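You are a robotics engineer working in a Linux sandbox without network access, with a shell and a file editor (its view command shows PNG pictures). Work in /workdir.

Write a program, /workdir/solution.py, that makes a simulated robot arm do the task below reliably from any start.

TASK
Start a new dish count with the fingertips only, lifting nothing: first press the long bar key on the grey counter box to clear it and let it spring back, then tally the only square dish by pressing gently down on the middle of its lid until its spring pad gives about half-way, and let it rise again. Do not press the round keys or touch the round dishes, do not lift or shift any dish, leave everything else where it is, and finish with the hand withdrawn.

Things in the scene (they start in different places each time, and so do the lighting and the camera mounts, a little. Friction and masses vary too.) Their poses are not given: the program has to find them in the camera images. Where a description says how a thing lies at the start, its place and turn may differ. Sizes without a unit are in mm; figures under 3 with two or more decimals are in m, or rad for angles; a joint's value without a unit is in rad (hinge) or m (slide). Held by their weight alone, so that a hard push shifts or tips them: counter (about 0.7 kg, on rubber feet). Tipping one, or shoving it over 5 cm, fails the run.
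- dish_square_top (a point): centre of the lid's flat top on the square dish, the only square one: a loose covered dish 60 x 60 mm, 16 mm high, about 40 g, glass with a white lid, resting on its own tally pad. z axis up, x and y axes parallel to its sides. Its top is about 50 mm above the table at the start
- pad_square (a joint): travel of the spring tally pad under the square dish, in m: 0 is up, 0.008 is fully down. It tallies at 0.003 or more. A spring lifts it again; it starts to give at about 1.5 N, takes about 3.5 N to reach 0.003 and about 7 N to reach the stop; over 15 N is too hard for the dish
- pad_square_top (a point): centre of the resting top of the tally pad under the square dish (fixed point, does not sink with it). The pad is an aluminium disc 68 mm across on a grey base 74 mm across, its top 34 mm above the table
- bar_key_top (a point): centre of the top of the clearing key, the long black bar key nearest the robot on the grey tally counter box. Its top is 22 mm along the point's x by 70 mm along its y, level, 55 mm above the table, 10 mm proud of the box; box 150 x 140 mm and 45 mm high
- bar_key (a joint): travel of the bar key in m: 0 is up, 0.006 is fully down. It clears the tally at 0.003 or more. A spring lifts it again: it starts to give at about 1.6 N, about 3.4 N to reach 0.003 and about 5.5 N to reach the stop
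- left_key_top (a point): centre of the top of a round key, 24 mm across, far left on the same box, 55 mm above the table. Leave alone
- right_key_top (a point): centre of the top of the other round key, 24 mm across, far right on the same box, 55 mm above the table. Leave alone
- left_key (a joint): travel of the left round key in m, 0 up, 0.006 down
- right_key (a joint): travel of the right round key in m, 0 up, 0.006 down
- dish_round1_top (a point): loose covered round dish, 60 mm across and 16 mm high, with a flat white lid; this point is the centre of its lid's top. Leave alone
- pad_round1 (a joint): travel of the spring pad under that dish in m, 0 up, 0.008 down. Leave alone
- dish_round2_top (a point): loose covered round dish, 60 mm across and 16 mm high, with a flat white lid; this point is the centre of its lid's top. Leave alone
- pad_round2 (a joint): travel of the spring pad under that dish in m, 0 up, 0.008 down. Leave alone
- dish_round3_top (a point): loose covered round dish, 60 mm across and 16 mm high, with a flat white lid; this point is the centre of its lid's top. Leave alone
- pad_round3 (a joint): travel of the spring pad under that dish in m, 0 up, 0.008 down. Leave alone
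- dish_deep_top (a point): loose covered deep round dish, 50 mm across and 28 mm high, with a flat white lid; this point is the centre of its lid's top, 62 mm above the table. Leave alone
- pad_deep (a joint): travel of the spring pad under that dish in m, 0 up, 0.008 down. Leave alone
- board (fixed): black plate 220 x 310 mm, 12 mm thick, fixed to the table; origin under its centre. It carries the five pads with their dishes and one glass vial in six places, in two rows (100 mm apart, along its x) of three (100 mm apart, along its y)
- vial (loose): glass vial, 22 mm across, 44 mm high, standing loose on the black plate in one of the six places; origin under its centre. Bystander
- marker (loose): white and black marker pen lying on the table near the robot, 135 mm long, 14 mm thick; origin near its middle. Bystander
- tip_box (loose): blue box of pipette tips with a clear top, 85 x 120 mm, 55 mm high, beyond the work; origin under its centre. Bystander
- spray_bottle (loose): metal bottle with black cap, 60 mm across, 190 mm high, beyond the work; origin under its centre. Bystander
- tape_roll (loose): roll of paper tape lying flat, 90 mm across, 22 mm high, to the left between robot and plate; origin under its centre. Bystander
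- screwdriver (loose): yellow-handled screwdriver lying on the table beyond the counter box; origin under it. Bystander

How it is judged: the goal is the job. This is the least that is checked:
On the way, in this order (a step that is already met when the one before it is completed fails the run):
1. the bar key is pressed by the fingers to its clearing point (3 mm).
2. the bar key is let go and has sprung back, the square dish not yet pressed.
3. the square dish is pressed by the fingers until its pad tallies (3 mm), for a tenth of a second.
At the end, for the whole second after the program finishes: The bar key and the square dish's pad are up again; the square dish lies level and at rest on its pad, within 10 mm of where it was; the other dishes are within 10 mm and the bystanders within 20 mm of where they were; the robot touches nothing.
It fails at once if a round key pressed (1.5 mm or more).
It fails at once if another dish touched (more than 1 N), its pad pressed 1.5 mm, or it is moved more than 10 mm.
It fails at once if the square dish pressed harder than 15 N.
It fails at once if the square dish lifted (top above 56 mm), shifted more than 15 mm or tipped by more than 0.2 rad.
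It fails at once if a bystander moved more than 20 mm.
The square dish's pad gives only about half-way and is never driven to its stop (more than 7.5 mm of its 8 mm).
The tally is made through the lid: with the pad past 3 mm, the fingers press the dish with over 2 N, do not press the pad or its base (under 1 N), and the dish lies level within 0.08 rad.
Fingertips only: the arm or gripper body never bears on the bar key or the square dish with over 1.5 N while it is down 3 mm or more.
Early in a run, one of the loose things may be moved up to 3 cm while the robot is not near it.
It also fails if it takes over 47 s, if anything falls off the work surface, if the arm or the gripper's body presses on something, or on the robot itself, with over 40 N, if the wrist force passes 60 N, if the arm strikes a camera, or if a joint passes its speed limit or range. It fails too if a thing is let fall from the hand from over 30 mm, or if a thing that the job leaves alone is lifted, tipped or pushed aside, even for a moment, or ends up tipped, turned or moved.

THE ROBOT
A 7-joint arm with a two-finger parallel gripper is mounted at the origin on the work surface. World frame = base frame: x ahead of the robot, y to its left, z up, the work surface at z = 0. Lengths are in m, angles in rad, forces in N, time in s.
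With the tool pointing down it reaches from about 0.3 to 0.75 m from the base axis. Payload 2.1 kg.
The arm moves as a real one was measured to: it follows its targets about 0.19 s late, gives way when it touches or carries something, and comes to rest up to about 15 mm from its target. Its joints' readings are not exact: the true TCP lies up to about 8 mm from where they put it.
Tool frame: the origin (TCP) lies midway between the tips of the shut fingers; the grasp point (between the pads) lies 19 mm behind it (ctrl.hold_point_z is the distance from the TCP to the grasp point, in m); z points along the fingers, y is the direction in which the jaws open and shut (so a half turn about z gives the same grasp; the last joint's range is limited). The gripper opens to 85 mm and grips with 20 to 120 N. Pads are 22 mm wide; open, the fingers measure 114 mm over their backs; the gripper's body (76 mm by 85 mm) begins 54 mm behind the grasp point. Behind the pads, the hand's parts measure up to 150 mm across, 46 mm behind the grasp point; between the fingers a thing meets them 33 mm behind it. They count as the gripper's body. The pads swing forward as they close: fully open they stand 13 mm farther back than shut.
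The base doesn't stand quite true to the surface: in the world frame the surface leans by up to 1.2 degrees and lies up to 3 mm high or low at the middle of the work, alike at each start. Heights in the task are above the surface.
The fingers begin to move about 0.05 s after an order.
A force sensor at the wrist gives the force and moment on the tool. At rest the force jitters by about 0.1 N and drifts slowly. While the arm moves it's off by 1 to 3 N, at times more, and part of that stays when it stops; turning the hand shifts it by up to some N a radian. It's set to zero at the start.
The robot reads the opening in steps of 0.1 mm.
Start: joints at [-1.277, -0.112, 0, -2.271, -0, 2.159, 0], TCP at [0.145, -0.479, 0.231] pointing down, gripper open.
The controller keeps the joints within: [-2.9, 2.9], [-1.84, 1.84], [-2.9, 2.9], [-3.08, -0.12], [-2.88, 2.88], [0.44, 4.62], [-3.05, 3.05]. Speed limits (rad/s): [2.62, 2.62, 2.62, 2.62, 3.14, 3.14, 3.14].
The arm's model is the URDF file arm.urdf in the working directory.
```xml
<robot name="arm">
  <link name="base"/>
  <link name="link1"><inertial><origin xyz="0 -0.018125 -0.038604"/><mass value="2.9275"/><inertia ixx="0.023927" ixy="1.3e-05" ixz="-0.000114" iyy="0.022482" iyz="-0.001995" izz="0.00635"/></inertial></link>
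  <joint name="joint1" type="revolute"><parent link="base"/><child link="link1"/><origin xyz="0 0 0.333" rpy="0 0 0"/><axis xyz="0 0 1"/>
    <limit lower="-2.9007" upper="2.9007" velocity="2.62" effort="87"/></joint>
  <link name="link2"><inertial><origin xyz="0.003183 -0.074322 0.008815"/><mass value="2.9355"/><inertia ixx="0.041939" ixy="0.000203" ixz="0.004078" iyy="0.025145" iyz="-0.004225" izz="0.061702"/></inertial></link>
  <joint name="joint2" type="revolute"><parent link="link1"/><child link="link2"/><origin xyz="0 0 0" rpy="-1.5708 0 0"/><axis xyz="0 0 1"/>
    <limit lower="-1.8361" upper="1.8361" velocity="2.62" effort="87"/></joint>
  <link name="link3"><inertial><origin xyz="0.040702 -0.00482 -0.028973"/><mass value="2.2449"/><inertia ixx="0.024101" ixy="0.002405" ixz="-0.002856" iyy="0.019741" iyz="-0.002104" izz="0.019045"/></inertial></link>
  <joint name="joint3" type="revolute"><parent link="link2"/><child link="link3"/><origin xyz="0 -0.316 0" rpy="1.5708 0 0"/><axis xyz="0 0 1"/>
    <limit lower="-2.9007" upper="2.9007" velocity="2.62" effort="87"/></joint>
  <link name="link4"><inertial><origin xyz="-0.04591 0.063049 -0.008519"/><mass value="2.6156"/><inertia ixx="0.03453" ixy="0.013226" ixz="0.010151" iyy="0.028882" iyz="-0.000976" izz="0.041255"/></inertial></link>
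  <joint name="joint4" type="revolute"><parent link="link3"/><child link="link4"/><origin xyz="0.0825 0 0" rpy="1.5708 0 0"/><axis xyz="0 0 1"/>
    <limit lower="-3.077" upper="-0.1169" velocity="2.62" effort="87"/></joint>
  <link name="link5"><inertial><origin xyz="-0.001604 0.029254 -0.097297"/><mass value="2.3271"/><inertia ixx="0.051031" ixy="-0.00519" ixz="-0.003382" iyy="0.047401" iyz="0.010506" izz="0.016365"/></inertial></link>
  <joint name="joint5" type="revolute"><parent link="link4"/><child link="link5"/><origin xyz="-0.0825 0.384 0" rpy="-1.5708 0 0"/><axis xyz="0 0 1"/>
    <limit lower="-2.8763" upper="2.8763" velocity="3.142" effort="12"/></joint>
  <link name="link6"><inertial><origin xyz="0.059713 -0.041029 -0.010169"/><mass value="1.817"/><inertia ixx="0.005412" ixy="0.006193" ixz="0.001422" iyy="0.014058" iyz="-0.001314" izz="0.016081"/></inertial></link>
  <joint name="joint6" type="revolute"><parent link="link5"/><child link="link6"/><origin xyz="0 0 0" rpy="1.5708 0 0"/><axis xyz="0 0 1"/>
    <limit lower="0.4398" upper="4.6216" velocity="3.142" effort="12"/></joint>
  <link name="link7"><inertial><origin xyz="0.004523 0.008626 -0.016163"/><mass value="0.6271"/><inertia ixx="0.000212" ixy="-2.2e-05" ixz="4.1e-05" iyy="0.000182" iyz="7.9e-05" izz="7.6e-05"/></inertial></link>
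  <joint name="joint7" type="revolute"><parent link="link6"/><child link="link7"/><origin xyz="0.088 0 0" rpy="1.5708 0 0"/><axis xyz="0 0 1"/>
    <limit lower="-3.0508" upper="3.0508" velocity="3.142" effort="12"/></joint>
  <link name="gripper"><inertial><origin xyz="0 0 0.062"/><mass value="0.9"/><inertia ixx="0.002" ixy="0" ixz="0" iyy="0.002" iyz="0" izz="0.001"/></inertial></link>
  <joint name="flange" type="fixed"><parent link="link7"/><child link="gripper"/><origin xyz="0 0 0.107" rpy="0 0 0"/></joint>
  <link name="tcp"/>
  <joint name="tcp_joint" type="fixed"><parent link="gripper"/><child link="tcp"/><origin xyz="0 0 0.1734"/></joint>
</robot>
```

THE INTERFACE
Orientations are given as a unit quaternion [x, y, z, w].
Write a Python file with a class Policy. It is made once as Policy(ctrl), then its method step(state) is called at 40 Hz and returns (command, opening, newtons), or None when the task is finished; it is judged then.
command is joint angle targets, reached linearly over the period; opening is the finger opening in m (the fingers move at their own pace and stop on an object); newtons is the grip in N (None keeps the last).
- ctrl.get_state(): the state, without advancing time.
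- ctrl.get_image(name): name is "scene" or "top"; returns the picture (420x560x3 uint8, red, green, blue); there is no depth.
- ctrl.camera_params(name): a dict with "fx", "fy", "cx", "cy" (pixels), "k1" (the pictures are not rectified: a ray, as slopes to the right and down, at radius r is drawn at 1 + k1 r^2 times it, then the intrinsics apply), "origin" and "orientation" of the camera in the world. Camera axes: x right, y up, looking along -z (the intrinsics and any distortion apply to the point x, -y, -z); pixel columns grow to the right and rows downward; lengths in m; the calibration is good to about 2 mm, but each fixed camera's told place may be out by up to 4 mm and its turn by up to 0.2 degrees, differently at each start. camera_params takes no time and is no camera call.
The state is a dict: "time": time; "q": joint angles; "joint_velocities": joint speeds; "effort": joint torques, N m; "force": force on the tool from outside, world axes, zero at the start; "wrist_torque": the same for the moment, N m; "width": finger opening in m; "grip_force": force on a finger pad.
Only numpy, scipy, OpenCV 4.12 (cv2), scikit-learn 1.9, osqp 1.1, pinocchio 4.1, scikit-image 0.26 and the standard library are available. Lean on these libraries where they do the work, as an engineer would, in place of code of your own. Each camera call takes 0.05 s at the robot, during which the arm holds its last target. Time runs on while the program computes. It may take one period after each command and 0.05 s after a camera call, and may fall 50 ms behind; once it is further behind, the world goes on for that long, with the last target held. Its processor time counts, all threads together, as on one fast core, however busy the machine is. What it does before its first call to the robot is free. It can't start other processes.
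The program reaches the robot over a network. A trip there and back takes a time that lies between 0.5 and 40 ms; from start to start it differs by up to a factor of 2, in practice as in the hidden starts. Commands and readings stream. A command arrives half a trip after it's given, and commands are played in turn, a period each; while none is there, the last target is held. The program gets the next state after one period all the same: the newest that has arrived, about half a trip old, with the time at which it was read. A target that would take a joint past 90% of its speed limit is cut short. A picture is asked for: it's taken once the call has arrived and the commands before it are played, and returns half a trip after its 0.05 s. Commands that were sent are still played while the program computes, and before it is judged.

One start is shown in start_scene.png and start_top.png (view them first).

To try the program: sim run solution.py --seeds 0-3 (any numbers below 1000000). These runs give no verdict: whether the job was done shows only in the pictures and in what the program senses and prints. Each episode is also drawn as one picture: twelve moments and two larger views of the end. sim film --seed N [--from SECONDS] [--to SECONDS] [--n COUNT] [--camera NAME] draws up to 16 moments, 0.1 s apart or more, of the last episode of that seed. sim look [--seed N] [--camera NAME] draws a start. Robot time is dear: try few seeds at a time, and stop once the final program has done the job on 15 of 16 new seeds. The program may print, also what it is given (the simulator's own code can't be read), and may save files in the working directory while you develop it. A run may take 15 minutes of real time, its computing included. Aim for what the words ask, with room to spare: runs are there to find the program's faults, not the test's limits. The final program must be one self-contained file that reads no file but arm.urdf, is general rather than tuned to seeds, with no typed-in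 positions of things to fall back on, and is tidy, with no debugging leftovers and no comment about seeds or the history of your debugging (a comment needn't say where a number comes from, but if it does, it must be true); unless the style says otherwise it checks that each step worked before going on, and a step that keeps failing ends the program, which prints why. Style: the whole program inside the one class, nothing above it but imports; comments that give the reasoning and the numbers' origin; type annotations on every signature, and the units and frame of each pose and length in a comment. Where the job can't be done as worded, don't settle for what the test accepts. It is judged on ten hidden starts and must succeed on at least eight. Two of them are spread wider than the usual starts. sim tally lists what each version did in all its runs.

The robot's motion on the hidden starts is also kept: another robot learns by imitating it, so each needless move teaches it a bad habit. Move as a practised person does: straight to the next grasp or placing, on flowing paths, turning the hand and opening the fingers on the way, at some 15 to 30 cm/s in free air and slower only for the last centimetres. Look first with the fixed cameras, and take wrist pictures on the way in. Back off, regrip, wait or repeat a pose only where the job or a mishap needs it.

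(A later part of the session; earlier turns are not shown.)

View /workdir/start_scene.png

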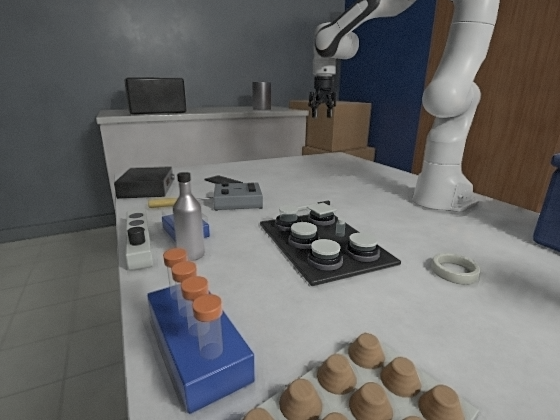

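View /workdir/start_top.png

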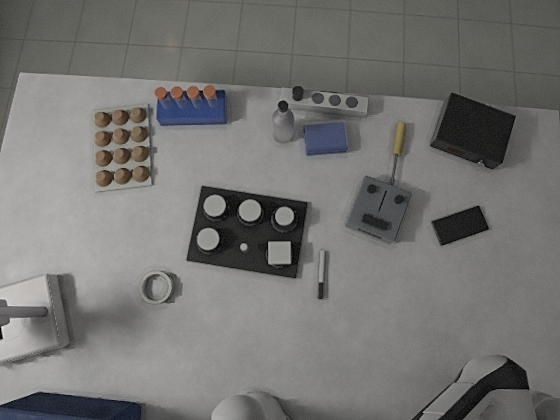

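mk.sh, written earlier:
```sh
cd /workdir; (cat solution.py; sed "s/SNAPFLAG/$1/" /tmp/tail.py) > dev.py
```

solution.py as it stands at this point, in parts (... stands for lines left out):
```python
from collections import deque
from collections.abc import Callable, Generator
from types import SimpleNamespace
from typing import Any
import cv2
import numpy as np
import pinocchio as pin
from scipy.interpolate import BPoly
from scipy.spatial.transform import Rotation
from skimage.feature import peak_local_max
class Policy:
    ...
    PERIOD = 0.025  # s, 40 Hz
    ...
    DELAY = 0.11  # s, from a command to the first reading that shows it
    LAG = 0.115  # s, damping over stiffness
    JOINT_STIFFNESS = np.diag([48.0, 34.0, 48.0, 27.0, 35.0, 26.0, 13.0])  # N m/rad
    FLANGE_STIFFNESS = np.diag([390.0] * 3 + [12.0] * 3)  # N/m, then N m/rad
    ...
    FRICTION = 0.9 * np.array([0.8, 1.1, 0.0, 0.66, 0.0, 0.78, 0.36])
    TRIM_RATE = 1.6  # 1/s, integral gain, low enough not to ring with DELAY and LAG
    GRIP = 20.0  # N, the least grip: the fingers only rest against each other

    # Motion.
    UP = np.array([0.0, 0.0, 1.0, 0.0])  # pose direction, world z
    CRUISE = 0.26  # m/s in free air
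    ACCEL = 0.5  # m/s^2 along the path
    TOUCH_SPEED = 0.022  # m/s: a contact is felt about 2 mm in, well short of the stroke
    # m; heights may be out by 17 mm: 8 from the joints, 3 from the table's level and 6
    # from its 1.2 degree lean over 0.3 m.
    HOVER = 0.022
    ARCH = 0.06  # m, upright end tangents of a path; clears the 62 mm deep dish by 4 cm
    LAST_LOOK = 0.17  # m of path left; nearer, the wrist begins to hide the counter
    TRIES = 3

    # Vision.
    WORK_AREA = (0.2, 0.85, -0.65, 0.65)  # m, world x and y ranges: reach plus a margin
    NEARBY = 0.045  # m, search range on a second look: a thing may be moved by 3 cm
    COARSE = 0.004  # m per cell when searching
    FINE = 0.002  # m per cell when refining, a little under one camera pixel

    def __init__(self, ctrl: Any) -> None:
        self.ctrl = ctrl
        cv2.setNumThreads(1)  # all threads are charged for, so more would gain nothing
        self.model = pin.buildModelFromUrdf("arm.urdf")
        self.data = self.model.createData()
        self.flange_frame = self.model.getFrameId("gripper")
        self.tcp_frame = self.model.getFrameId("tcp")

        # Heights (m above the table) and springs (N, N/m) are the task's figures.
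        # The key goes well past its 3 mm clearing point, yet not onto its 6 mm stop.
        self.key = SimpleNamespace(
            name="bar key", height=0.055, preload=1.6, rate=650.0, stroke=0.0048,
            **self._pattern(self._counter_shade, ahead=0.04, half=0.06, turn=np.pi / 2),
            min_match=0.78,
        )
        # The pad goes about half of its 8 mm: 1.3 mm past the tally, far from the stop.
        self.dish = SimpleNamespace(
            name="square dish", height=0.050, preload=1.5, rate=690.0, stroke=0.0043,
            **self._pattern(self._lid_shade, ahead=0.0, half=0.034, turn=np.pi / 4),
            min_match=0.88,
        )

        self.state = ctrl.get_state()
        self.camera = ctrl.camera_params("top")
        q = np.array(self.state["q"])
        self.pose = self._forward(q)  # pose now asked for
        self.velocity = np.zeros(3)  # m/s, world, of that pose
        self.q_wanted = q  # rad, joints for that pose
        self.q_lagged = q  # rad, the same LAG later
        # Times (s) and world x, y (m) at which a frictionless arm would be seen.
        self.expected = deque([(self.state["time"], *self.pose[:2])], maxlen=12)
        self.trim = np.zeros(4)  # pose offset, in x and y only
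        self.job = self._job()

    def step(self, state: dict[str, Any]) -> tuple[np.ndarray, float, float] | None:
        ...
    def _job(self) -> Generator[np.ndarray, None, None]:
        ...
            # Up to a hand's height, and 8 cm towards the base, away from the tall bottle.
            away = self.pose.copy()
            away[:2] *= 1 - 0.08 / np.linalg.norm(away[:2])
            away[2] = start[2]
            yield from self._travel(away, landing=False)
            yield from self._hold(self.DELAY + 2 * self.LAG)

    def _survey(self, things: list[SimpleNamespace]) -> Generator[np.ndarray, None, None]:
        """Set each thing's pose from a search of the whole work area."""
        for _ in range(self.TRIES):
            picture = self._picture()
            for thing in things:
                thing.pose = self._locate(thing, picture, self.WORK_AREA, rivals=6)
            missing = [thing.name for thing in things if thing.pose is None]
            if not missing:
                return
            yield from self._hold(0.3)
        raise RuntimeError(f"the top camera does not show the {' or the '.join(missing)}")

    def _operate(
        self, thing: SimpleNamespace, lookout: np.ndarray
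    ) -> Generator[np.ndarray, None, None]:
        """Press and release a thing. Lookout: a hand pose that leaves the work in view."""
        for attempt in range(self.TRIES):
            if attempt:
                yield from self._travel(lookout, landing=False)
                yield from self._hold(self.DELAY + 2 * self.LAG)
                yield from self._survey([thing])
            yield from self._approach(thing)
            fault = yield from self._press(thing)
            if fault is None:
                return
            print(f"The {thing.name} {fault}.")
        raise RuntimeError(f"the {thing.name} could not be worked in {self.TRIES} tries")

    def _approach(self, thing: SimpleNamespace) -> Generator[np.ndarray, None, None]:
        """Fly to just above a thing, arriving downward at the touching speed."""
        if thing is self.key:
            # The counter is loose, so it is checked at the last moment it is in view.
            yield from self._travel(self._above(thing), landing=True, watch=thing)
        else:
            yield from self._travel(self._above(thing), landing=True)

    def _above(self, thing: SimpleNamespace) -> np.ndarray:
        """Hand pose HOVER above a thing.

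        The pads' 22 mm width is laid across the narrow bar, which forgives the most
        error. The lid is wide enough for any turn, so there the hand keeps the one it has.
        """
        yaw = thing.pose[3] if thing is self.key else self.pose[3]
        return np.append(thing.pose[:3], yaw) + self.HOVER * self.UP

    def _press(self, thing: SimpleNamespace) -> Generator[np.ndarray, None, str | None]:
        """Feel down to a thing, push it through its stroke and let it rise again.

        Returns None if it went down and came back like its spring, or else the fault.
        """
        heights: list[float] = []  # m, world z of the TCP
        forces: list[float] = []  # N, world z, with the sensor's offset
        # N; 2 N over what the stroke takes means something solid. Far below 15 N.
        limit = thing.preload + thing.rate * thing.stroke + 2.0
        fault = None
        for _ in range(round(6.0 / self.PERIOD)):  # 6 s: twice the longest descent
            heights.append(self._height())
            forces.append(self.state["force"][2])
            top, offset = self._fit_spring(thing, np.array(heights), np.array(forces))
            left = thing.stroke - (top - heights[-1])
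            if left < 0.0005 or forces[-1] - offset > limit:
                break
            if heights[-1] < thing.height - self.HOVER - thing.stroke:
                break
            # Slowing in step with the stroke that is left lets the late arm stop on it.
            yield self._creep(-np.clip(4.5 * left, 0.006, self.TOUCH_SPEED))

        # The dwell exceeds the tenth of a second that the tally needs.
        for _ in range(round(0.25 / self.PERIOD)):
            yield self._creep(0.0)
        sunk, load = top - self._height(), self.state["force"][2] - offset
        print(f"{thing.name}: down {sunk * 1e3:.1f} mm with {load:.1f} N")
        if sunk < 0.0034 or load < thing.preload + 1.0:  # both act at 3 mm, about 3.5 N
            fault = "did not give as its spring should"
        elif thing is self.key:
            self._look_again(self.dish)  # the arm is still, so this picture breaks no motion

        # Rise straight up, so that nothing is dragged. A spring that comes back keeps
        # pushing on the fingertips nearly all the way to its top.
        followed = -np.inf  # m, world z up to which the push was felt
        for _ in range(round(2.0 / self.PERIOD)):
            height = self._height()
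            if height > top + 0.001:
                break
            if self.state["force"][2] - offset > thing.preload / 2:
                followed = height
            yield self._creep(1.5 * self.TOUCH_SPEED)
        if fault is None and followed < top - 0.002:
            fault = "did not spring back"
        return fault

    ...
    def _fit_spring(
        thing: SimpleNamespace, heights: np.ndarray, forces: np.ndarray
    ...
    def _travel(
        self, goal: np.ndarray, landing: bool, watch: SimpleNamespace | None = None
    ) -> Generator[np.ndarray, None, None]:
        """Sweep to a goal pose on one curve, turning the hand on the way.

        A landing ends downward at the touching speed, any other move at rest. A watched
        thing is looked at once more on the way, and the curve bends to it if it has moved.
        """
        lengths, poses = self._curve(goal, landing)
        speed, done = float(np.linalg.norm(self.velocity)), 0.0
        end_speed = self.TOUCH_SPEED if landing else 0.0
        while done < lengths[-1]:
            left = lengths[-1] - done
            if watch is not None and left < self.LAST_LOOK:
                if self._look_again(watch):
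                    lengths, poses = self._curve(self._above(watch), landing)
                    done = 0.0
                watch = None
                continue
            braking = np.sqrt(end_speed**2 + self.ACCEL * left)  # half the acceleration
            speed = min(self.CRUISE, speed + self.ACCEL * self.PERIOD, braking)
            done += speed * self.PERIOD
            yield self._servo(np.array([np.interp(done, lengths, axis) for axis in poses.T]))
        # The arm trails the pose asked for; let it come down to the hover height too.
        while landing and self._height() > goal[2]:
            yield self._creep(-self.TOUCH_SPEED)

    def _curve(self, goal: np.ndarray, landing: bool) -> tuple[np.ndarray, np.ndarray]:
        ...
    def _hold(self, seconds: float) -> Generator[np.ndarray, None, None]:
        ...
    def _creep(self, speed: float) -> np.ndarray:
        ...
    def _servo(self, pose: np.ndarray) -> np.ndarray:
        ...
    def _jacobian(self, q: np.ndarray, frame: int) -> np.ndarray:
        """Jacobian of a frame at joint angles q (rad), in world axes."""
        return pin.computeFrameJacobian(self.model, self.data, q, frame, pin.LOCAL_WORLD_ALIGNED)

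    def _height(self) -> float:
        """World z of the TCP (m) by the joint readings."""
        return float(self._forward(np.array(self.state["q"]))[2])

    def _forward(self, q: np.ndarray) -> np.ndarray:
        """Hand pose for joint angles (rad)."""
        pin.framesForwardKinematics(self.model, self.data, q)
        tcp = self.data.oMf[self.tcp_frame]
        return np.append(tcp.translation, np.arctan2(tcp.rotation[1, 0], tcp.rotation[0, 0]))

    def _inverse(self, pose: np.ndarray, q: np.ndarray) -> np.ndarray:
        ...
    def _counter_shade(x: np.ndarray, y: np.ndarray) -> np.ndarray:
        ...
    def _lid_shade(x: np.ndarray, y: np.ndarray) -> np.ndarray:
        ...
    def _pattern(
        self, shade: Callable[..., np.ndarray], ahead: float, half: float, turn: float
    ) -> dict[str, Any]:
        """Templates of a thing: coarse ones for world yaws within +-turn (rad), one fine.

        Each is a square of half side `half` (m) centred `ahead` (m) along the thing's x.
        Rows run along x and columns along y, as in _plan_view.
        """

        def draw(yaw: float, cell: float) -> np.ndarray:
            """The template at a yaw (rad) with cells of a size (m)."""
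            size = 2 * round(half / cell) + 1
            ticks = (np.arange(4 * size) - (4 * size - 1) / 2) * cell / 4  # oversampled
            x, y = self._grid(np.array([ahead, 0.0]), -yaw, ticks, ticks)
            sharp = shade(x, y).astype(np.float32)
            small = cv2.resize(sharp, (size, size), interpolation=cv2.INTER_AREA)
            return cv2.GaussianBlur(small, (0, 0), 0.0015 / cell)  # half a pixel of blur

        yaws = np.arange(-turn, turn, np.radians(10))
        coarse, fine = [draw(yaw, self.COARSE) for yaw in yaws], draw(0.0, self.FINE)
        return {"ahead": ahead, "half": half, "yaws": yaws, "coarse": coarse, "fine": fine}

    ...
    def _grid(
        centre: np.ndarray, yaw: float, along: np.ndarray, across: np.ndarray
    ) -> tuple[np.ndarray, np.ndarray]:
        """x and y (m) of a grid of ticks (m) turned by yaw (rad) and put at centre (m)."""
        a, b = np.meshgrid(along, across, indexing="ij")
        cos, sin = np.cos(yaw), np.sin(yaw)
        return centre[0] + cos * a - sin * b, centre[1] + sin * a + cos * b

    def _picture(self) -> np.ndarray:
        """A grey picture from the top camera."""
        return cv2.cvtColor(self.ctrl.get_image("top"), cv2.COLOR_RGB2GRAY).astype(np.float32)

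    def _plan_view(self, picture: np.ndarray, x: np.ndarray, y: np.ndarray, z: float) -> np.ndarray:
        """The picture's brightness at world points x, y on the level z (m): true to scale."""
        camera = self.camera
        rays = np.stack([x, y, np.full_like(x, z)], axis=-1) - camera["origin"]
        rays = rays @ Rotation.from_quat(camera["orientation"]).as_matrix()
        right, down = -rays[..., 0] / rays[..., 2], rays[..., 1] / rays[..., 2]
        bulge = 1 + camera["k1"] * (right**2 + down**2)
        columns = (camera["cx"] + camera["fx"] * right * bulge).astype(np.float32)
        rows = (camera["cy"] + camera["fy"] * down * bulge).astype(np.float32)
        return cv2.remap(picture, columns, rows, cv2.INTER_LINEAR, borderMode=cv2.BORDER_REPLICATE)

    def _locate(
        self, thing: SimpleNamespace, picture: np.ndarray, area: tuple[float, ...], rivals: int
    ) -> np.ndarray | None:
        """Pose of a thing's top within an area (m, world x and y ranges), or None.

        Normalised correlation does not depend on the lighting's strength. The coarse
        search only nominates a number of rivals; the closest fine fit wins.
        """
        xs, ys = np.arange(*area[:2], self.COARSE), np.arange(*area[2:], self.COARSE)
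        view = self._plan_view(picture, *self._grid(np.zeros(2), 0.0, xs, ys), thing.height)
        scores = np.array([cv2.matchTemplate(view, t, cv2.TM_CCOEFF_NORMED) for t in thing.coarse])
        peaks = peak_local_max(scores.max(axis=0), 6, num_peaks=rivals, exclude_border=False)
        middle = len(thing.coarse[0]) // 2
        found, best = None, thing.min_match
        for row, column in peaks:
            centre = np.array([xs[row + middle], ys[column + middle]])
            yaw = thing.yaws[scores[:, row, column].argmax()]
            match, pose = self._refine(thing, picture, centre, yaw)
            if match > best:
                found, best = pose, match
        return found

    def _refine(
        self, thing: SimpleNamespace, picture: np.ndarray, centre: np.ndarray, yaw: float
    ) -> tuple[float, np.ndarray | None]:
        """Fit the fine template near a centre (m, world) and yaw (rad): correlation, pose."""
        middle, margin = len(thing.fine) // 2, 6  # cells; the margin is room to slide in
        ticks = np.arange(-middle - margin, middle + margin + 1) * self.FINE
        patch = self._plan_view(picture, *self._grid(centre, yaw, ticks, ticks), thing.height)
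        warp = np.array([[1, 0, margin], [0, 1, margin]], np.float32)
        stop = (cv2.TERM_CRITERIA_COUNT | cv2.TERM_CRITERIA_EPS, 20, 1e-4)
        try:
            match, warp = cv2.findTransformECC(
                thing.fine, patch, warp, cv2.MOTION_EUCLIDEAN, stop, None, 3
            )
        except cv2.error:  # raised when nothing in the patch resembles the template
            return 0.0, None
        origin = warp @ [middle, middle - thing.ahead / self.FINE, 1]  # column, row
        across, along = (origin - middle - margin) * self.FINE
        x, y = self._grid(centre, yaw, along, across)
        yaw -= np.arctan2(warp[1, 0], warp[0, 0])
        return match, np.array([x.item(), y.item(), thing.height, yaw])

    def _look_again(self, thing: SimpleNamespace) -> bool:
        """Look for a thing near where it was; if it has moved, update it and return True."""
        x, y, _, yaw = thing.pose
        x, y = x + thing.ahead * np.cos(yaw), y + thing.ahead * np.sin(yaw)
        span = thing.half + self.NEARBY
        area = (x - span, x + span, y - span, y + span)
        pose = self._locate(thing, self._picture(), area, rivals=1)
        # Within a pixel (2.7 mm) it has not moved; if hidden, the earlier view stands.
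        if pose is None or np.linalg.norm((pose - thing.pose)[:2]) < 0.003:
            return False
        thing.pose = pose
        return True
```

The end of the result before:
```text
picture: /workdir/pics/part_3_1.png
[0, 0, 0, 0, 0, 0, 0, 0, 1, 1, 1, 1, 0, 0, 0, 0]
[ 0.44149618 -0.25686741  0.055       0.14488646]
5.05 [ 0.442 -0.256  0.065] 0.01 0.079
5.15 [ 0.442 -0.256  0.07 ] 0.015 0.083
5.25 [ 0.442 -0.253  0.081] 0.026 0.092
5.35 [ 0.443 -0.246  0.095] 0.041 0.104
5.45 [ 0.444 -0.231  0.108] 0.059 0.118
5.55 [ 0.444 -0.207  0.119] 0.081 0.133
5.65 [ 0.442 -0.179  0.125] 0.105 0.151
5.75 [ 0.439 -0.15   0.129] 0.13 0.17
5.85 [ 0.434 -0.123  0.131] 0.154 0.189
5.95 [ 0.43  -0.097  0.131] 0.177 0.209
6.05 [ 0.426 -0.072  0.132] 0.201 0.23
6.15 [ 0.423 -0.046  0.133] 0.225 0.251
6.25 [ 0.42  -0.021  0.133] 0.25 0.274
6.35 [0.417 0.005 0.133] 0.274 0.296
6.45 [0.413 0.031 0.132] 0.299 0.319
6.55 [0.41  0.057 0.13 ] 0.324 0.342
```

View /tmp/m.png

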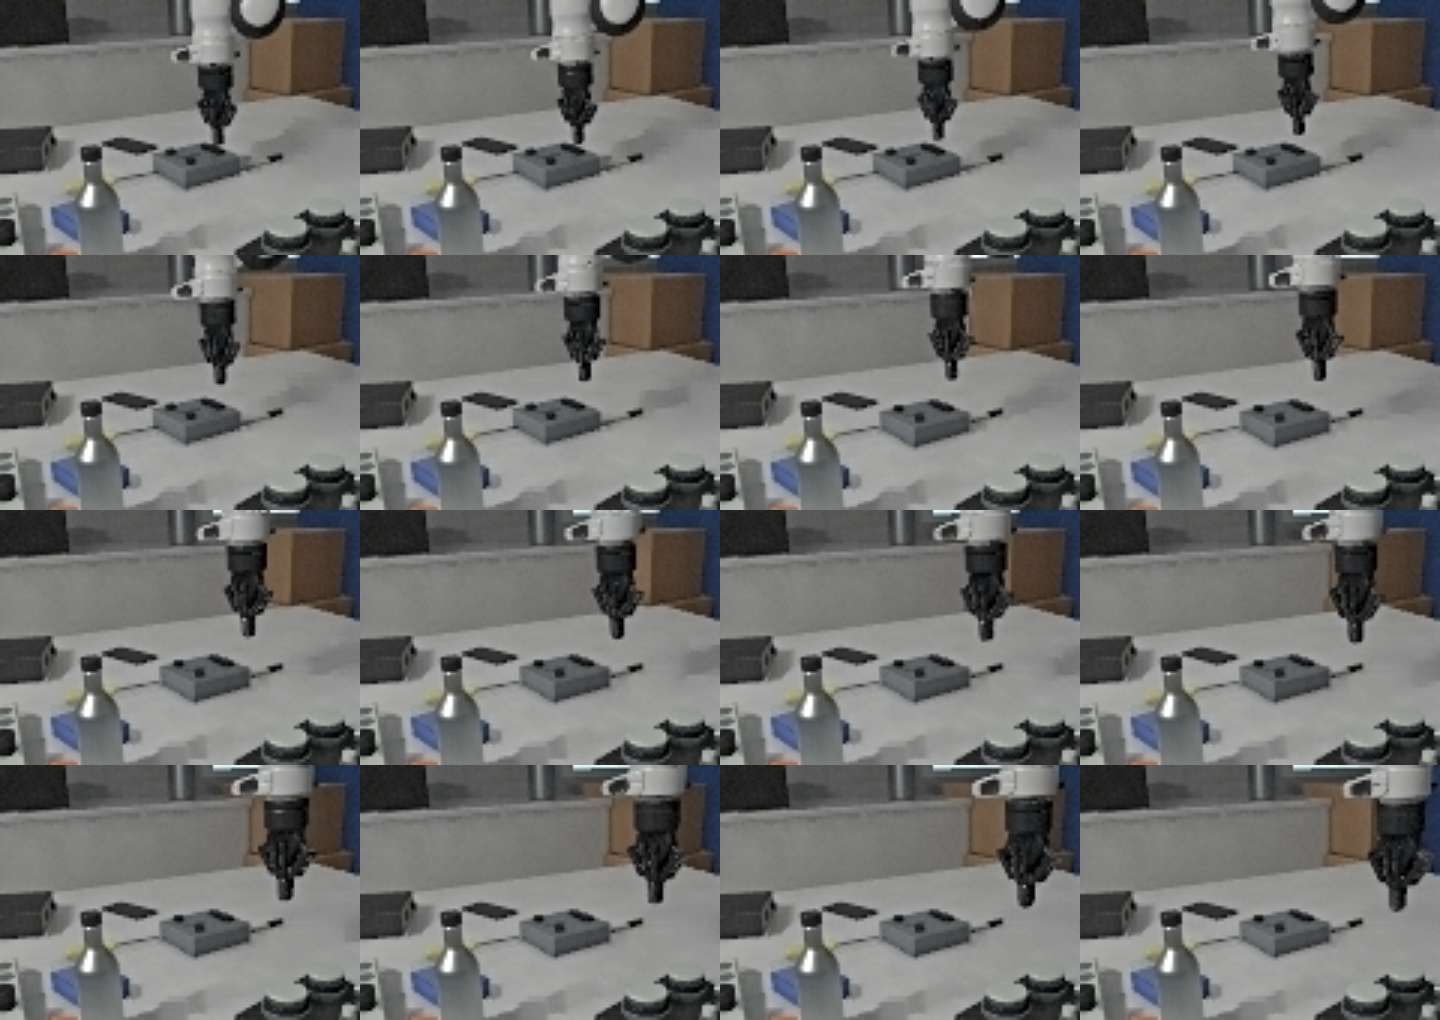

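```bash
cd /workdir; for s in 1 2 3 4 5 6; do sim look --seed $s --camera scene; done; cat > /tmp/st.py <<'E'
import sys,glob,pickle,numpy as np,cv2,time
sys.path.insert(0,'/workdir')
from solution import Policy
class C:
    def get_state(s): return dict(time=0,q=np.array([-1.277,-.112,0,-2.271,0,2.159,0]))
    def camera_params(s,n): return None
P=Policy(C()); G=lambda im:cv2.cvtColor(im,cv2.COLOR_RGB2GRAY).astype('f4')
F=sorted(glob.glob('/workdir/data/r*.pkl'))[1:]; diffs=[]
for f,seed in zip(F,(1,2,4,5,6,3)):
    log,ims,T=pickle.load(open(f,'rb')); P.camera=ims[0][3]; k0=P._locate(P.key,ims[0][2].astype('f4'),P.WORK_AREA,6)
    end=G([i for i in ims if i[1]=='top_end'][0][2]); k1=P._locate(P.key,end,P.WORK_AREA,6); diffs.append(np.clip(abs(end-ims[0][2])*4,0,255).astype('u1'))
    a=G(cv2.imread(f'/workdir/pics/look_{37+seed}.png')[...,::-1].copy()); S=[i for i in ims if i[1].startswith('scene')]; P.camera=S[0][3]
    print(seed,'true',None if k1 is None else np.round((k1-k0)[:2]*1e3,1))
    for half in (.06,.07,.08):
      out=[]
      for s in S:
        n=round(half/.002); m=20; t=np.arange(-n-m,n+m+1)*.002; x,y=P._grid(k0[:2],k0[3],t+.045,t)
        sc=cv2.matchTemplate(P._plan_view(G(s[2]),x,y,.05),P._plan_view(a,x,y,.05)[m:-m,m:-m],cv2.TM_CCOEFF_NORMED)
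        _,v,_,(c,r)=cv2.minMaxLoc(sc); out.append(f"({(x[n+r,n+c]-x[n+m,n+m])*1e3:.1f},{(y[n+r,n+c]-y[n+m,n+m])*1e3:.1f}) {v:.2f}/{sc[m,m]:.2f}")
      print('   ',half,*out)
cv2.imwrite('/tmp/m.png',np.vstack([np.hstack(diffs[:3]),np.hstack(diffs[3:])]))
E
python3 /tmp/st.py
```

View /tmp/m.png

```text
picture: /workdir/pics/look_38.png
picture: /workdir/pics/look_39.png
picture: /workdir/pics/look_40.png
picture: /workdir/pics/look_41.png
picture: /workdir/pics/look_42.png
picture: /workdir/pics/look_43.png
1 true [-9.6 23.3]
    0.06 (1.7,2.3) 0.82/0.82 (-9.4,22.9) 0.98/0.37 (-9.4,22.9) 0.98/0.36
    0.07 (0.0,0.0) 0.80/0.80 (-9.4,22.9) 0.99/0.50 (-9.4,22.9) 0.99/0.50
    0.08 (0.0,0.0) 0.78/0.78 (-9.4,22.9) 0.98/0.58 (-9.4,22.9) 0.98/0.58
2 true [ 3.1 17.6]
    0.06 (3.3,19.4) 0.85/0.55 (3.3,19.4) 0.95/0.58 (3.3,19.4) 0.96/0.60
    0.07 (2.2,17.8) 0.81/0.54 (3.3,19.4) 0.93/0.60 (3.3,19.4) 0.95/0.61
    0.08 (1.6,13.3) 0.75/0.60 (2.2,17.8) 0.87/0.66 (2.7,15.0) 0.89/0.67
4 true [-6.5 18.5]
    0.06 (0.0,0.0) 0.97/0.97 (-8.1,18.3) 0.91/0.18 (-5.7,19.8) 0.98/0.19
    0.07 (0.0,0.0) 0.89/0.89 (-8.1,18.3) 0.90/0.16 (-5.7,19.8) 0.98/0.18
    0.08 (0.0,0.0) 0.83/0.83 (-8.1,18.3) 0.90/0.24 (-5.7,19.8) 0.98/0.29
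5 true [-25.2  11.8]
    0.06 (0.0,0.0) 0.95/0.95 (-25.8,12.9) 0.99/-0.23 (-25.8,12.9) 0.99/-0.23
    0.07 (-0.2,2.0) 0.85/0.85 (-25.8,12.9) 0.98/-0.16 (-25.8,12.9) 0.98/-0.16
    0.08 (0.0,0.0) 0.77/0.77 (-25.8,12.9) 0.98/0.04 (-25.8,12.9) 0.98/0.04
6 true [23.6 -2.7]
    0.06 (1.0,2.7) 0.94/0.93 (23.2,-2.4) 0.73/-0.00 (23.2,-2.4) 0.99/-0.12
    0.07 (1.0,2.7) 0.92/0.90 (23.2,-2.4) 0.51/-0.06 (23.2,-2.4) 0.95/0.04
    0.08 (1.0,2.7) 0.90/0.89 (22.2,-5.1) 0.32/-0.07 (23.2,-2.4) 0.89/0.26
3 true [20.9 -8.5]
    0.06 (20.5,-8.9) 0.98/-0.01 (20.5,-8.9) 0.88/-0.20 (20.5,-8.9) 0.82/0.07 (20.5,-8.9) 0.98/-0.19
    0.07 (20.5,-8.9) 0.91/0.14 (20.5,-8.9) 0.80/0.02 (20.5,-8.9) 0.68/0.14 (20.5,-8.9) 0.98/0.07
    0.08 (20.5,-8.9) 0.78/0.32 (20.5,-8.9) 0.78/0.22 (18.1,-10.4) 0.58/0.26 (20.0,-10.9) 0.95/0.28
```

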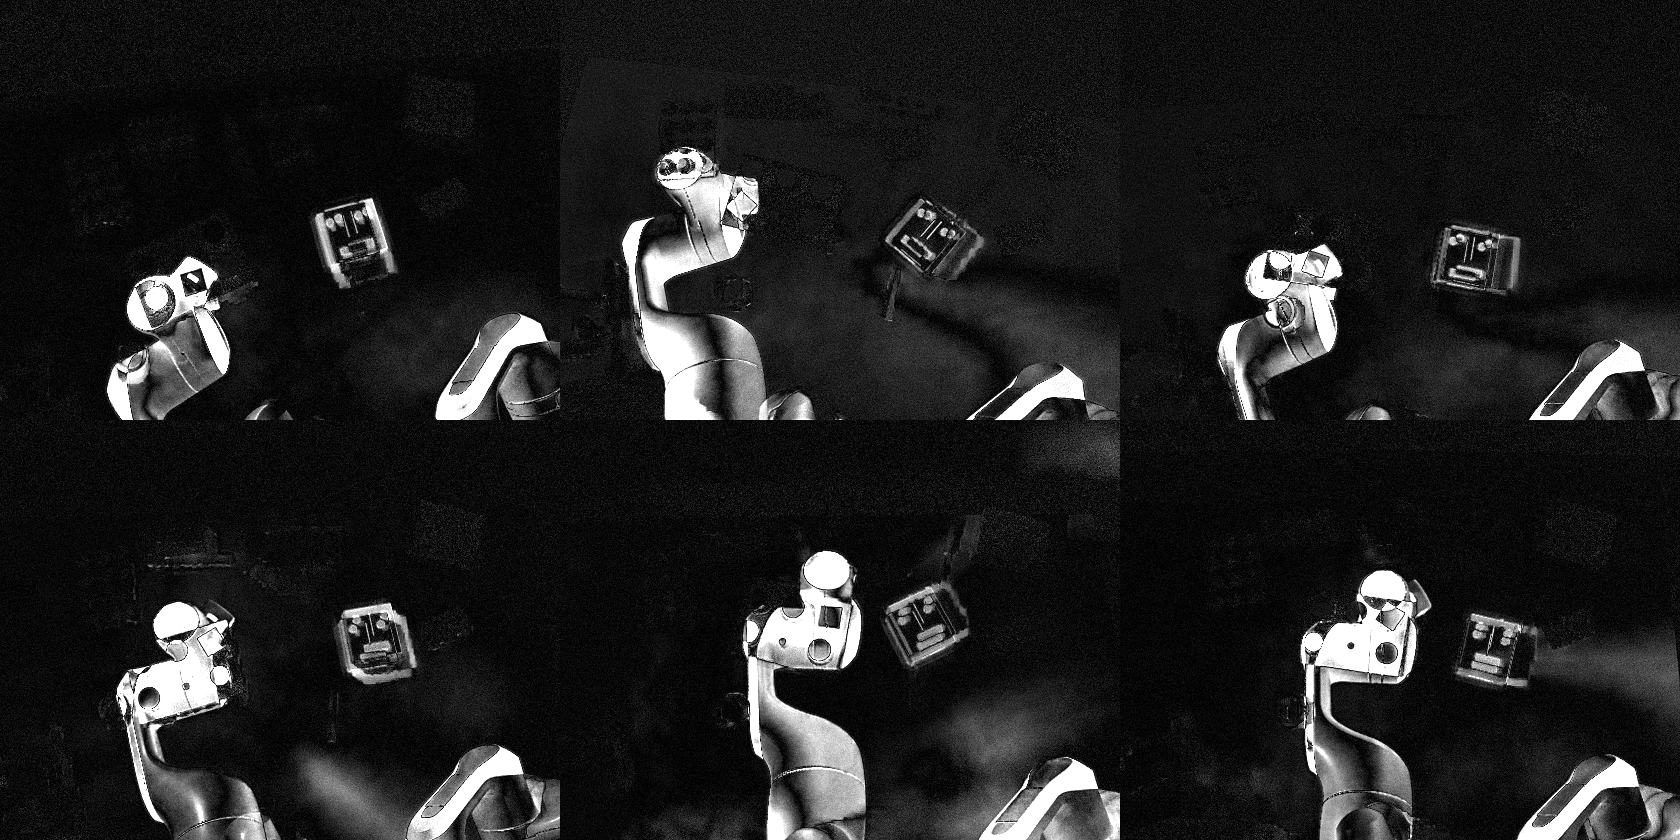

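```bash
cd /workdir; cat > /tmp/ed3.py <<'E'
s=open('solution.py').read()
def between(a,b,new):
    global s
    i=s.index(a); j=s.index(b,i) if b else len(s); s=s[:i]+new+s[j:]
def rep(a,b):
    global s
    assert s.count(a)==1,a; s=s.replace(a,b)
between("    LAST_LOOK =","    TRIES","    LAST_LOOK = 0.07  # m from the key; the counter was seen moved with the tips 8 cm off\n")
rep("    NEARBY = 0.045  # m, search range on a second look: a thing may be moved by 3 cm\n","    NEARBY = 0.04  # m, search range on a second look: a thing may be moved by 3 cm\n")
rep('''        self.camera = ctrl.camera_params("top")\n''','''        self.cameras = {name: ctrl.camera_params(name) for name in ("top", "scene")}\n''')
between("    def _survey(","    def _operate(",'''    def _survey(self, things: list[SimpleNamespace]) -> Generator[np.ndarray, None, None]:
        """Set each thing's pose from the top camera, and keep the pictures it was in."""
        for _ in range(self.TRIES):
            pictures = {camera: self._picture(camera) for camera in self.cameras}
            for thing in things:
                thing.pose, thing.pictures = self._locate(thing, pictures["top"]), pictures
            missing = [thing.name for thing in things if thing.pose is None]
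            if not missing:
                return
            yield from self._hold(0.3)
        raise RuntimeError(f"the top camera does not show the {' or the '.join(missing)}")

''')
rep("            yield from self._approach(thing)\n","""            # The counter is checked at the last moment, as it may be moved till then.
            watch = thing if thing is self.key else None
            yield from self._travel(self._above(thing), landing=True, watch=watch)
""")
between("    def _approach(","    def _above(","")
rep("""            self._look_again(self.dish)  # the arm is still, so this picture breaks no motion
""","""            self._look_again(self.dish, "top")  # the arm is still, so no motion is broken
""")
rep("1.5 * self.TOUCH_SPEED","self.RELEASE_SPEED")
rep("    # m; heights may be out","    RELEASE_SPEED = 0.04  # m/s: a spring stopping from this throws the dish under 0.1 mm\n    # m; heights may be out")
rep("followed < top - 0.002:","followed < top - 0.0025:")
rep("stroke=0.0043","stroke=0.0044"); rep("1.3 mm past the tally","1.4 mm past the tally")
between("            left = lengths[-1] - done\n","            braking",'''            if watch is not None and self._distance(watch) < self.LAST_LOOK:
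                # By now the wrist hides the counter from the top camera.
                if self._look_again(watch, "scene"):
                    lengths, poses = self._curve(self._above(watch), landing)
                    done = 0.0
                watch = None
            left = lengths[-1] - done
''')
rep('''    def _forward(self''','''    def _distance(self, thing: SimpleNamespace) -> float:
        """Distance (m) from the TCP, by the joint readings, to a thing's top."""
        return float(np.linalg.norm((self._forward(np.array(self.state["q"])) - thing.pose)[:3]))

    def _forward(self''')
between("    def _picture(","        rays = np.stack",'''    def _picture(self, camera: str) -> np.ndarray:
        """A grey picture from a camera."""
        return cv2.cvtColor(self.ctrl.get_image(camera), cv2.COLOR_RGB2GRAY).astype(np.float32)

    def _plan_view(
        self, camera: str, picture: np.ndarray, x: np.ndarray, y: np.ndarray, z: float
    ) -> np.ndarray:
        """A picture's brightness at world points x, y on the level z (m): true to scale."""
        lens = self.cameras[camera]
''')
s=s.replace('camera["','lens["')
between("    def _locate(","        scores = np.array",'''    def _locate(self, thing: SimpleNamespace, picture: np.ndarray) -> np.ndarray | None:
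        """Pose of a thing's top in a top picture, or None if it is not there.

        Normalised correlation does not depend on the lighting's strength. The coarse
        search only nominates six places, at least 6 cells apart; the closest fine fit wins.
        """
        xs, ys = (np.arange(*limits, self.COARSE) for limits in self.WORK_AREA)
        x, y = np.meshgrid(xs, ys, indexing="ij")
        view = self._plan_view("top", picture, x, y, thing.height)
''')
rep("(0.2, 0.85, -0.65, 0.65)","((0.2, 0.85), (-0.65, 0.65))")
rep("num_peaks=rivals","num_peaks=6")
rep("        patch = self._plan_view(picture, *self._grid(centre, yaw, ticks, ticks), thing.height)\n",'''        x, y = self._grid(centre, yaw, ticks, ticks)
        patch = self._plan_view("top", picture, x, y, thing.height)
''')
between("    def _look_again(",None,'''    def _look_again(self, thing: SimpleNamespace, camera: str) -> bool:
        """If a thing has slid since the survey, update its pose and return True.

        The camera's picture is compared with its own earlier one, so its calibration
        errors cancel and even the slanting scene view gives the shift to about 2 mm.
        """
        middle, margin = len(thing.fine) // 2, round(self.NEARBY / self.FINE)
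        ticks = np.arange(-middle - margin, middle + margin + 1) * self.FINE
        x, y = self._grid(thing.pose[:2], thing.pose[3], ticks + thing.ahead, ticks)
        before = self._plan_view(camera, thing.pictures[camera], x, y, thing.height)
        now = self._plan_view(camera, self._picture(camera), x, y, thing.height)
        scores = cv2.matchTemplate(now, before[margin:-margin, margin:-margin], cv2.TM_CCOEFF_NORMED)
        _, match, _, (column, row) = cv2.minMaxLoc(scores)
        shift = np.array([axis[row, column] - axis[margin, margin] for axis in (x, y)])
        # A poor match means it is hidden, and two cells are noise: the survey stands.
        if match < 0.6 or np.linalg.norm(shift) <= 2 * self.FINE:
            return False
        thing.pose[:2] += shift
        return True
''')
rep('''        return {"ahead": ahead, "half": half, "yaws"''','''        return {"ahead": ahead, "yaws"''')
open('solution.py','w').write(s)
s=open('/tmp/tail.py').read()
between("    def _picture","    def _press",'''    def _picture(s,c):
        p=super()._picture(c); s.ims.append((s.state['time'],c+'_look',p.astype('u1'),s.cameras[c])); return p
    def _look_again(s,th,c):
        p=th.pose.copy(); M=cv2.minMaxLoc; got=[]
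        cv2.minMaxLoc=lambda a:(got.append(M(a)) or got[-1])
        r=super()._look_again(th,c); cv2.minMaxLoc=M
        print(f"  t={s.state['time']:.2f}",th.name,np.round(p,3),'shift',np.round((th.pose-p)[:2]*1e3,1),round(got[0][1],2),got[0][3]); return r
''')
open('/tmp/tail.py','w').write(s)
E
python3 /tmp/ed3.py; sh /tmp/mk.sh False; sim run dev.py --seeds 2-3 | grep -v drawn; cat > /tmp/d2.py <<'E'
import sys,glob,pickle,numpy as np
np.set_printoptions(precision=1,suppress=True,linewidth=200,floatmode='fixed')
log,ims,T=pickle.load(open(sorted(glob.glob('/workdir/data/r*.pkl'))[int(sys.argv[1])],'rb'))
for a,l in list(zip(log,log[1:]))[::3]:
    if float(sys.argv[2])<l['time']<float(sys.argv[3]): print(f"{l['time']:.2f} {l['tag']:8s}",(l['pos']-T[sys.argv[4]][:3])*1e3,(l['ref']-T[sys.argv[4]])[:3]*1e3,f"v {np.linalg.norm(l['pos']-a['pos'])/(l['time']-a['time'])*1e3:.0f}",l['force'])
E
python3 /tmp/d2.py -1 1.5 5.6 key;python3 /tmp/d2.py -2 1.5 4 key
```

```text
seed 2: ran (13.74 s)
  peaks (forces smoothed over 0.04 s; joint_speed as a share of its limit): {'wrist_N': 4.71, 'joint_speed': 0.24}
  printed:
      t=2.22 bar key [ 0.475 -0.237  0.055 -0.585] shift [ 3.8 16.7] 0.94 (28, 17)
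    bar key: down 4.8 mm with 4.6 N
      t=4.50 square dish [ 0.524  0.253  0.05  -0.587] shift [0. 0.] 1.0 (20, 20)
    square dish: down 4.1 mm with 4.5 N
seed 3: ran (12.68 s)
  peaks (forces smoothed over 0.04 s; joint_speed as a share of its limit): {'wrist_N': 4.55, 'joint_speed': 0.24}
  printed:
      t=2.04 bar key [ 0.436 -0.276  0.055 -0.231] shift [20.5 -8.9] 0.98 (18, 31)
    bar key: down 4.7 mm with 4.4 N
      t=4.35 square dish [ 0.575 -0.015  0.05  -0.564] shift [0. 0.] 1.0 (20, 20)
    square dish: down 4.1 mm with 4.4 N
2 run
1.52 move     [-147.1 -118.5  111.6] [-99.8 -86.5  99.9] v 257 [ 0.8  0.5 -0.6]
1.59 move     [-132.4 -106.9  107.4] [-84.5 -75.4  95.3] v 257 [0.2 1.3 0.0]
1.67 move     [-117.7  -95.3  103.2] [-69.5 -64.5  90.4] v 255 [-0.5  0.5 -0.5]
1.74 move     [-102.9  -83.8   99.1] [-55.6 -54.4  85.5] v 256 [-0.2 -0.1 -0.1]
1.82 move     [-88.1 -72.5  94.8] [-43.0 -45.2  80.4] v 254 [ 0.6  0.9 -0.5]
1.89 move     [-73.6 -61.5  90.3] [-31.8 -37.0  74.9] v 247 [0.1 0.4 0.8]
1.97 move     [-59.8 -51.1  85.5] [-22.0 -29.9  68.8] v 234 [0.4 1.0 0.2]
2.04 move     [-47.1 -41.5  80.4] [-14.0 -24.1  61.8] v 217 [0.4 0.5 0.3]
2.12 move     [-35.8 -33.1  74.9] [ -8.4 -20.0  53.7] v 196 [ 0.5  1.1 -0.2]
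2.19 move     [-25.9 -25.9  68.8] [ -5.4 -17.8  45.3] v 175 [0.5 1.3 0.3]
2.35 move     [-11.2 -15.6  53.2] [ -3.0 -14.9  36.9] v 133 [ 0.8  1.4 -0.1]
2.42 move     [ -8.3 -13.5  45.9] [-1.3 -8.6 32.7] v 97 [ 0.3  1.4 -0.2]
2.50 move     [ -6.5 -12.8  39.8] [-0.4 -2.8 30.5] v 81 [ 0.3  0.1 -0.1]
2.58 move     [ -5.4 -11.5  34.2] [-0.0 -0.2 26.5] v 75 [-0.1  0.1  0.2]
2.65 move     [-4.0 -8.5 29.7] [-0.0 -0.0 23.1] v 76 [ 0.1  0.1 -0.5]
2.73 move     [-2.4 -4.3 26.2] [ 0.0  0.0 21.5] v 76 [ 0.6  0.9 -0.4]
2.80 move     [-1.1 -0.5 23.2] [ 0.0  0.0 19.8] v 61 [-0.0  0.8 -0.5]
2.88 bar key  [-0.3  1.9 20.7] [ 0.0  0.0 18.2] v 41 [ 0.0  0.9 -0.4]
2.95 bar key  [ 0.1  2.8 18.8] [ 0.0  0.0 16.6] v 25 [0.1 0.5 0.0]
3.02 bar key  [ 0.2  2.7 17.3] [ 0.0  0.0 14.9] v 19 [ 0.2  0.2 -0.2]
3.10 bar key  [ 0.4  2.6 15.9] [ 0.0  0.0 13.3] v 18 [ 0.1  0.6 -0.1]
3.17 bar key  [ 0.4  2.4 14.5] [ 0.0  0.0 11.7] v 18 [0.1 0.4 0.1]
3.25 bar key  [ 0.4  2.0 13.1] [ 0.0  0.0 10.1] v 20 [0.1 0.3 0.2]
3.33 bar key  [ 0.2  1.5 11.6] [0.0 0.0 8.5] v 22 [0.2 0.2 0.3]
3.40 bar key  [ 0.1  1.0 10.1] [0.0 0.0 6.8] v 21 [0.1 0.4 0.1]
3.48 bar key  [-0.0  0.6  8.4] [0.0 0.0 5.2] v 22 [-0.1  0.4  0.1]
3.55 bar key  [-0.1  0.5  6.8] [0.0 0.0 3.6] v 22 [0.2 0.3 0.1]
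3.62 bar key  [-0.1  0.5  5.1] [0.0 0.0 2.0] v 23 [0.2 0.1 0.1]
3.70 bar key  [0.0 0.5 3.6] [0.0 0.0 0.4] v 19 [-0.6  0.5  1.9]
3.77 bar key  [-0.0  0.4  2.6] [ 0.0  0.0 -0.8] v 9 [-1.0  0.8  2.4]
3.85 bar key  [0.0 0.5 2.2] [ 0.0  0.0 -1.8] v 6 [-1.1  0.8  3.0]
3.92 bar key  [0.0 0.5 1.8] [ 0.0  0.0 -2.7] v 5 [-1.1  0.9  3.2]
4.00 bar key  [0.0 0.4 1.3] [ 0.0  0.0 -3.5] v 7 [-1.2  1.0  3.4]
4.08 bar key  [0.0 0.4 0.8] [ 0.0  0.0 -4.1] v 8 [-1.1  0.7  3.5]
4.15 bar key  [0.0 0.4 0.3] [ 0.0  0.0 -4.6] v 7 [-1.5  0.9  3.9]
4.22 bar key  [ 0.0  0.4 -0.2] [ 0.0  0.0 -5.0] v 6 [-1.5  0.9  4.1]
4.30 bar key  [ 0.1  0.5 -0.5] [ 0.0  0.0 -5.0] v 3 [-1.5  0.7  4.3]
4.38 bar key  [ 0.1  0.4 -0.7] [ 0.0  0.0 -5.0] v 2 [-1.7  0.9  4.5]
4.45 bar key  [ 0.0  0.4 -0.8] [ 0.0  0.0 -5.0] v 1 [-1.4  0.8  4.6]
4.61 bar key  [ 0.0  0.4 -0.8] [ 0.0  0.0 -3.0] v 0 [-1.4  0.8  4.7]
4.68 bar key  [ 0.1  0.4 -0.8] [ 0.0  0.0 -0.0] v 1 [-1.4  0.8  4.6]
4.76 bar key  [ 0.1  0.4 -0.7] [0.0 0.0 3.0] v 2 [-1.5  0.9  4.4]
4.83 bar key  [ 0.1  0.4 -0.1] [0.0 0.0 6.0] v 11 [-1.1  1.0  4.0]
4.91 bar key  [0.0 0.4 1.2] [0.0 0.0 9.0] v 20 [-1.1  0.7  2.9]
4.98 bar key  [0.0 0.4 3.1] [ 0.0  0.0 12.0] v 26 [-0.8  0.6  1.5]
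5.06 move     [0.0 0.4 5.0] [ 0.0  0.0 15.3] v 25 [ 0.0  0.5 -0.1]
5.13 move     [0.1 0.4 6.6] [ 0.0  0.1 21.1] v 20 [-0.0  0.3 -0.3]
5.21 move     [0.1 0.4 8.5] [ 0.1  0.7 29.7] v 26 [-0.0  0.2 -0.4]
5.28 move     [ 0.3  0.3 11.2] [ 0.4  4.0 40.6] v 42 [ 0.0  0.4 -0.4]
5.36 move     [ 0.5  0.1 15.6] [ 1.2 12.7 51.7] v 70 [ 0.1  0.6 -0.9]
5.43 move     [ 0.7  0.2 22.3] [ 2.6 27.2 60.5] v 99 [ 0.3  0.2 -0.5]
5.51 move     [ 0.6  2.1 31.2] [ 4.4 45.3 66.9] v 134 [-1.2 -0.6 -0.6]
5.58 move     [ 1.9  7.6 42.0] [ 6.2 64.2 71.3] v 178 [-1.0 -0.4  0.2]
1.52 move     [-123.7  -59.9  104.5] [-77.2 -30.4  90.0] v 256 [-0.9 -0.4 -0.6]
1.59 move     [-109.0  -48.7   99.6] [-64.0 -21.2  84.5] v 255 [-0.8 -0.8  0.8]
1.67 move     [-94.3 -37.7  94.6] [-52.1 -13.0  78.8] v 251 [-0.8  0.3  0.1]
1.74 move     [-80.2 -27.2  89.5] [-41.6  -5.7  72.6] v 241 [ 0.5 -0.6  0.6]
1.82 move     [-66.9 -17.6  84.2] [-32.9   0.3  65.6] v 224 [-0.1  0.3 -0.2]
1.89 move     [-55.0  -9.0  78.6] [-26.5   4.8  57.5] v 203 [ 0.2 -0.1 -1.0]
1.97 move     [-44.5  -1.5  72.5] [-22.7   7.4  48.8] v 183 [ 0.2 -0.0 -0.1]
2.04 move     [-35.7   4.5  65.6] [-20.9   8.6  40.2] v 163 [-0.7  0.3  0.3]
2.20 move     [-24.5  12.0  48.6] [-15.9   7.8  32.8] v 118 [-0.1  0.9 -0.6]
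2.27 move     [-22.9  12.9  41.7] [-8.9  4.6 31.1] v 87 [ 0.0  0.6 -0.5]
2.35 move     [-21.3  12.3  36.1] [-3.2  1.7 30.2] v 75 [-0.7  0.6 -0.5]
2.42 move     [-18.5  10.7  31.8] [-0.3  0.1 26.8] v 70 [-0.9  0.0 -0.2]
2.50 move     [-14.1   8.3  29.4] [-0.0  0.0 23.3] v 80 [-0.9 -0.2 -0.4]
2.58 move     [-8.8  5.4 27.8] [ 0.0  0.0 21.5] v 82 [-0.5 -0.1 -0.2]
2.65 move     [-4.5  3.1 25.7] [ 0.0  0.0 19.8] v 65 [ 0.1  0.2 -0.4]
2.73 move     [-1.9  1.5 23.0] [ 0.0  0.0 18.2] v 51 [-0.2  0.0 -0.2]
2.80 bar key  [-0.4  0.6 20.2] [ 0.0  0.0 16.5] v 41 [-0.4 -0.4 -0.4]
2.88 bar key  [ 0.3  0.1 17.6] [ 0.0  0.0 14.9] v 33 [-0.5 -0.3 -0.3]
2.95 bar key  [ 0.7 -0.1 15.5] [ 0.0  0.0 13.3] v 26 [-0.7  0.0 -0.4]
3.02 bar key  [ 0.8 -0.2 13.8] [ 0.0  0.0 11.7] v 20 [-0.7 -0.1 -0.1]
3.10 bar key  [ 0.8 -0.2 12.3] [ 0.0  0.0 10.0] v 20 [-0.9 -0.0 -0.2]
3.17 bar key  [ 0.8 -0.2 11.0] [0.0 0.0 8.4] v 18 [-0.7  0.4 -0.2]
3.25 bar key  [ 0.9 -0.2  9.7] [0.0 0.0 6.8] v 19 [-0.4  0.1 -0.2]
3.33 bar key  [ 1.0 -0.3  8.3] [0.0 0.0 5.2] v 18 [-0.5  0.0 -0.0]
3.40 bar key  [ 1.0 -0.3  6.7] [0.0 0.0 3.6] v 21 [-0.7 -0.0 -0.2]
3.48 bar key  [ 1.0 -0.3  5.2] [0.0 0.0 1.9] v 22 [-0.5  0.3  0.1]
3.55 bar key  [ 1.0 -0.3  4.0] [0.0 0.0 0.5] v 13 [-1.4  0.5  2.2]
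3.62 bar key  [ 1.0 -0.3  3.4] [ 0.0  0.0 -0.7] v 7 [-1.5  0.4  2.3]
3.70 bar key  [ 1.0 -0.3  3.0] [ 0.0  0.0 -1.7] v 6 [-1.6  0.4  2.6]
3.77 bar key  [ 1.0 -0.3  2.5] [ 0.0  0.0 -2.6] v 6 [-1.5  0.5  3.0]
3.85 bar key  [ 1.0 -0.3  2.0] [ 0.0  0.0 -3.4] v 7 [-1.7  0.3  3.3]
3.92 bar key  [ 1.1 -0.3  1.5] [ 0.0  0.0 -4.0] v 6 [-1.5  0.7  3.7]
```

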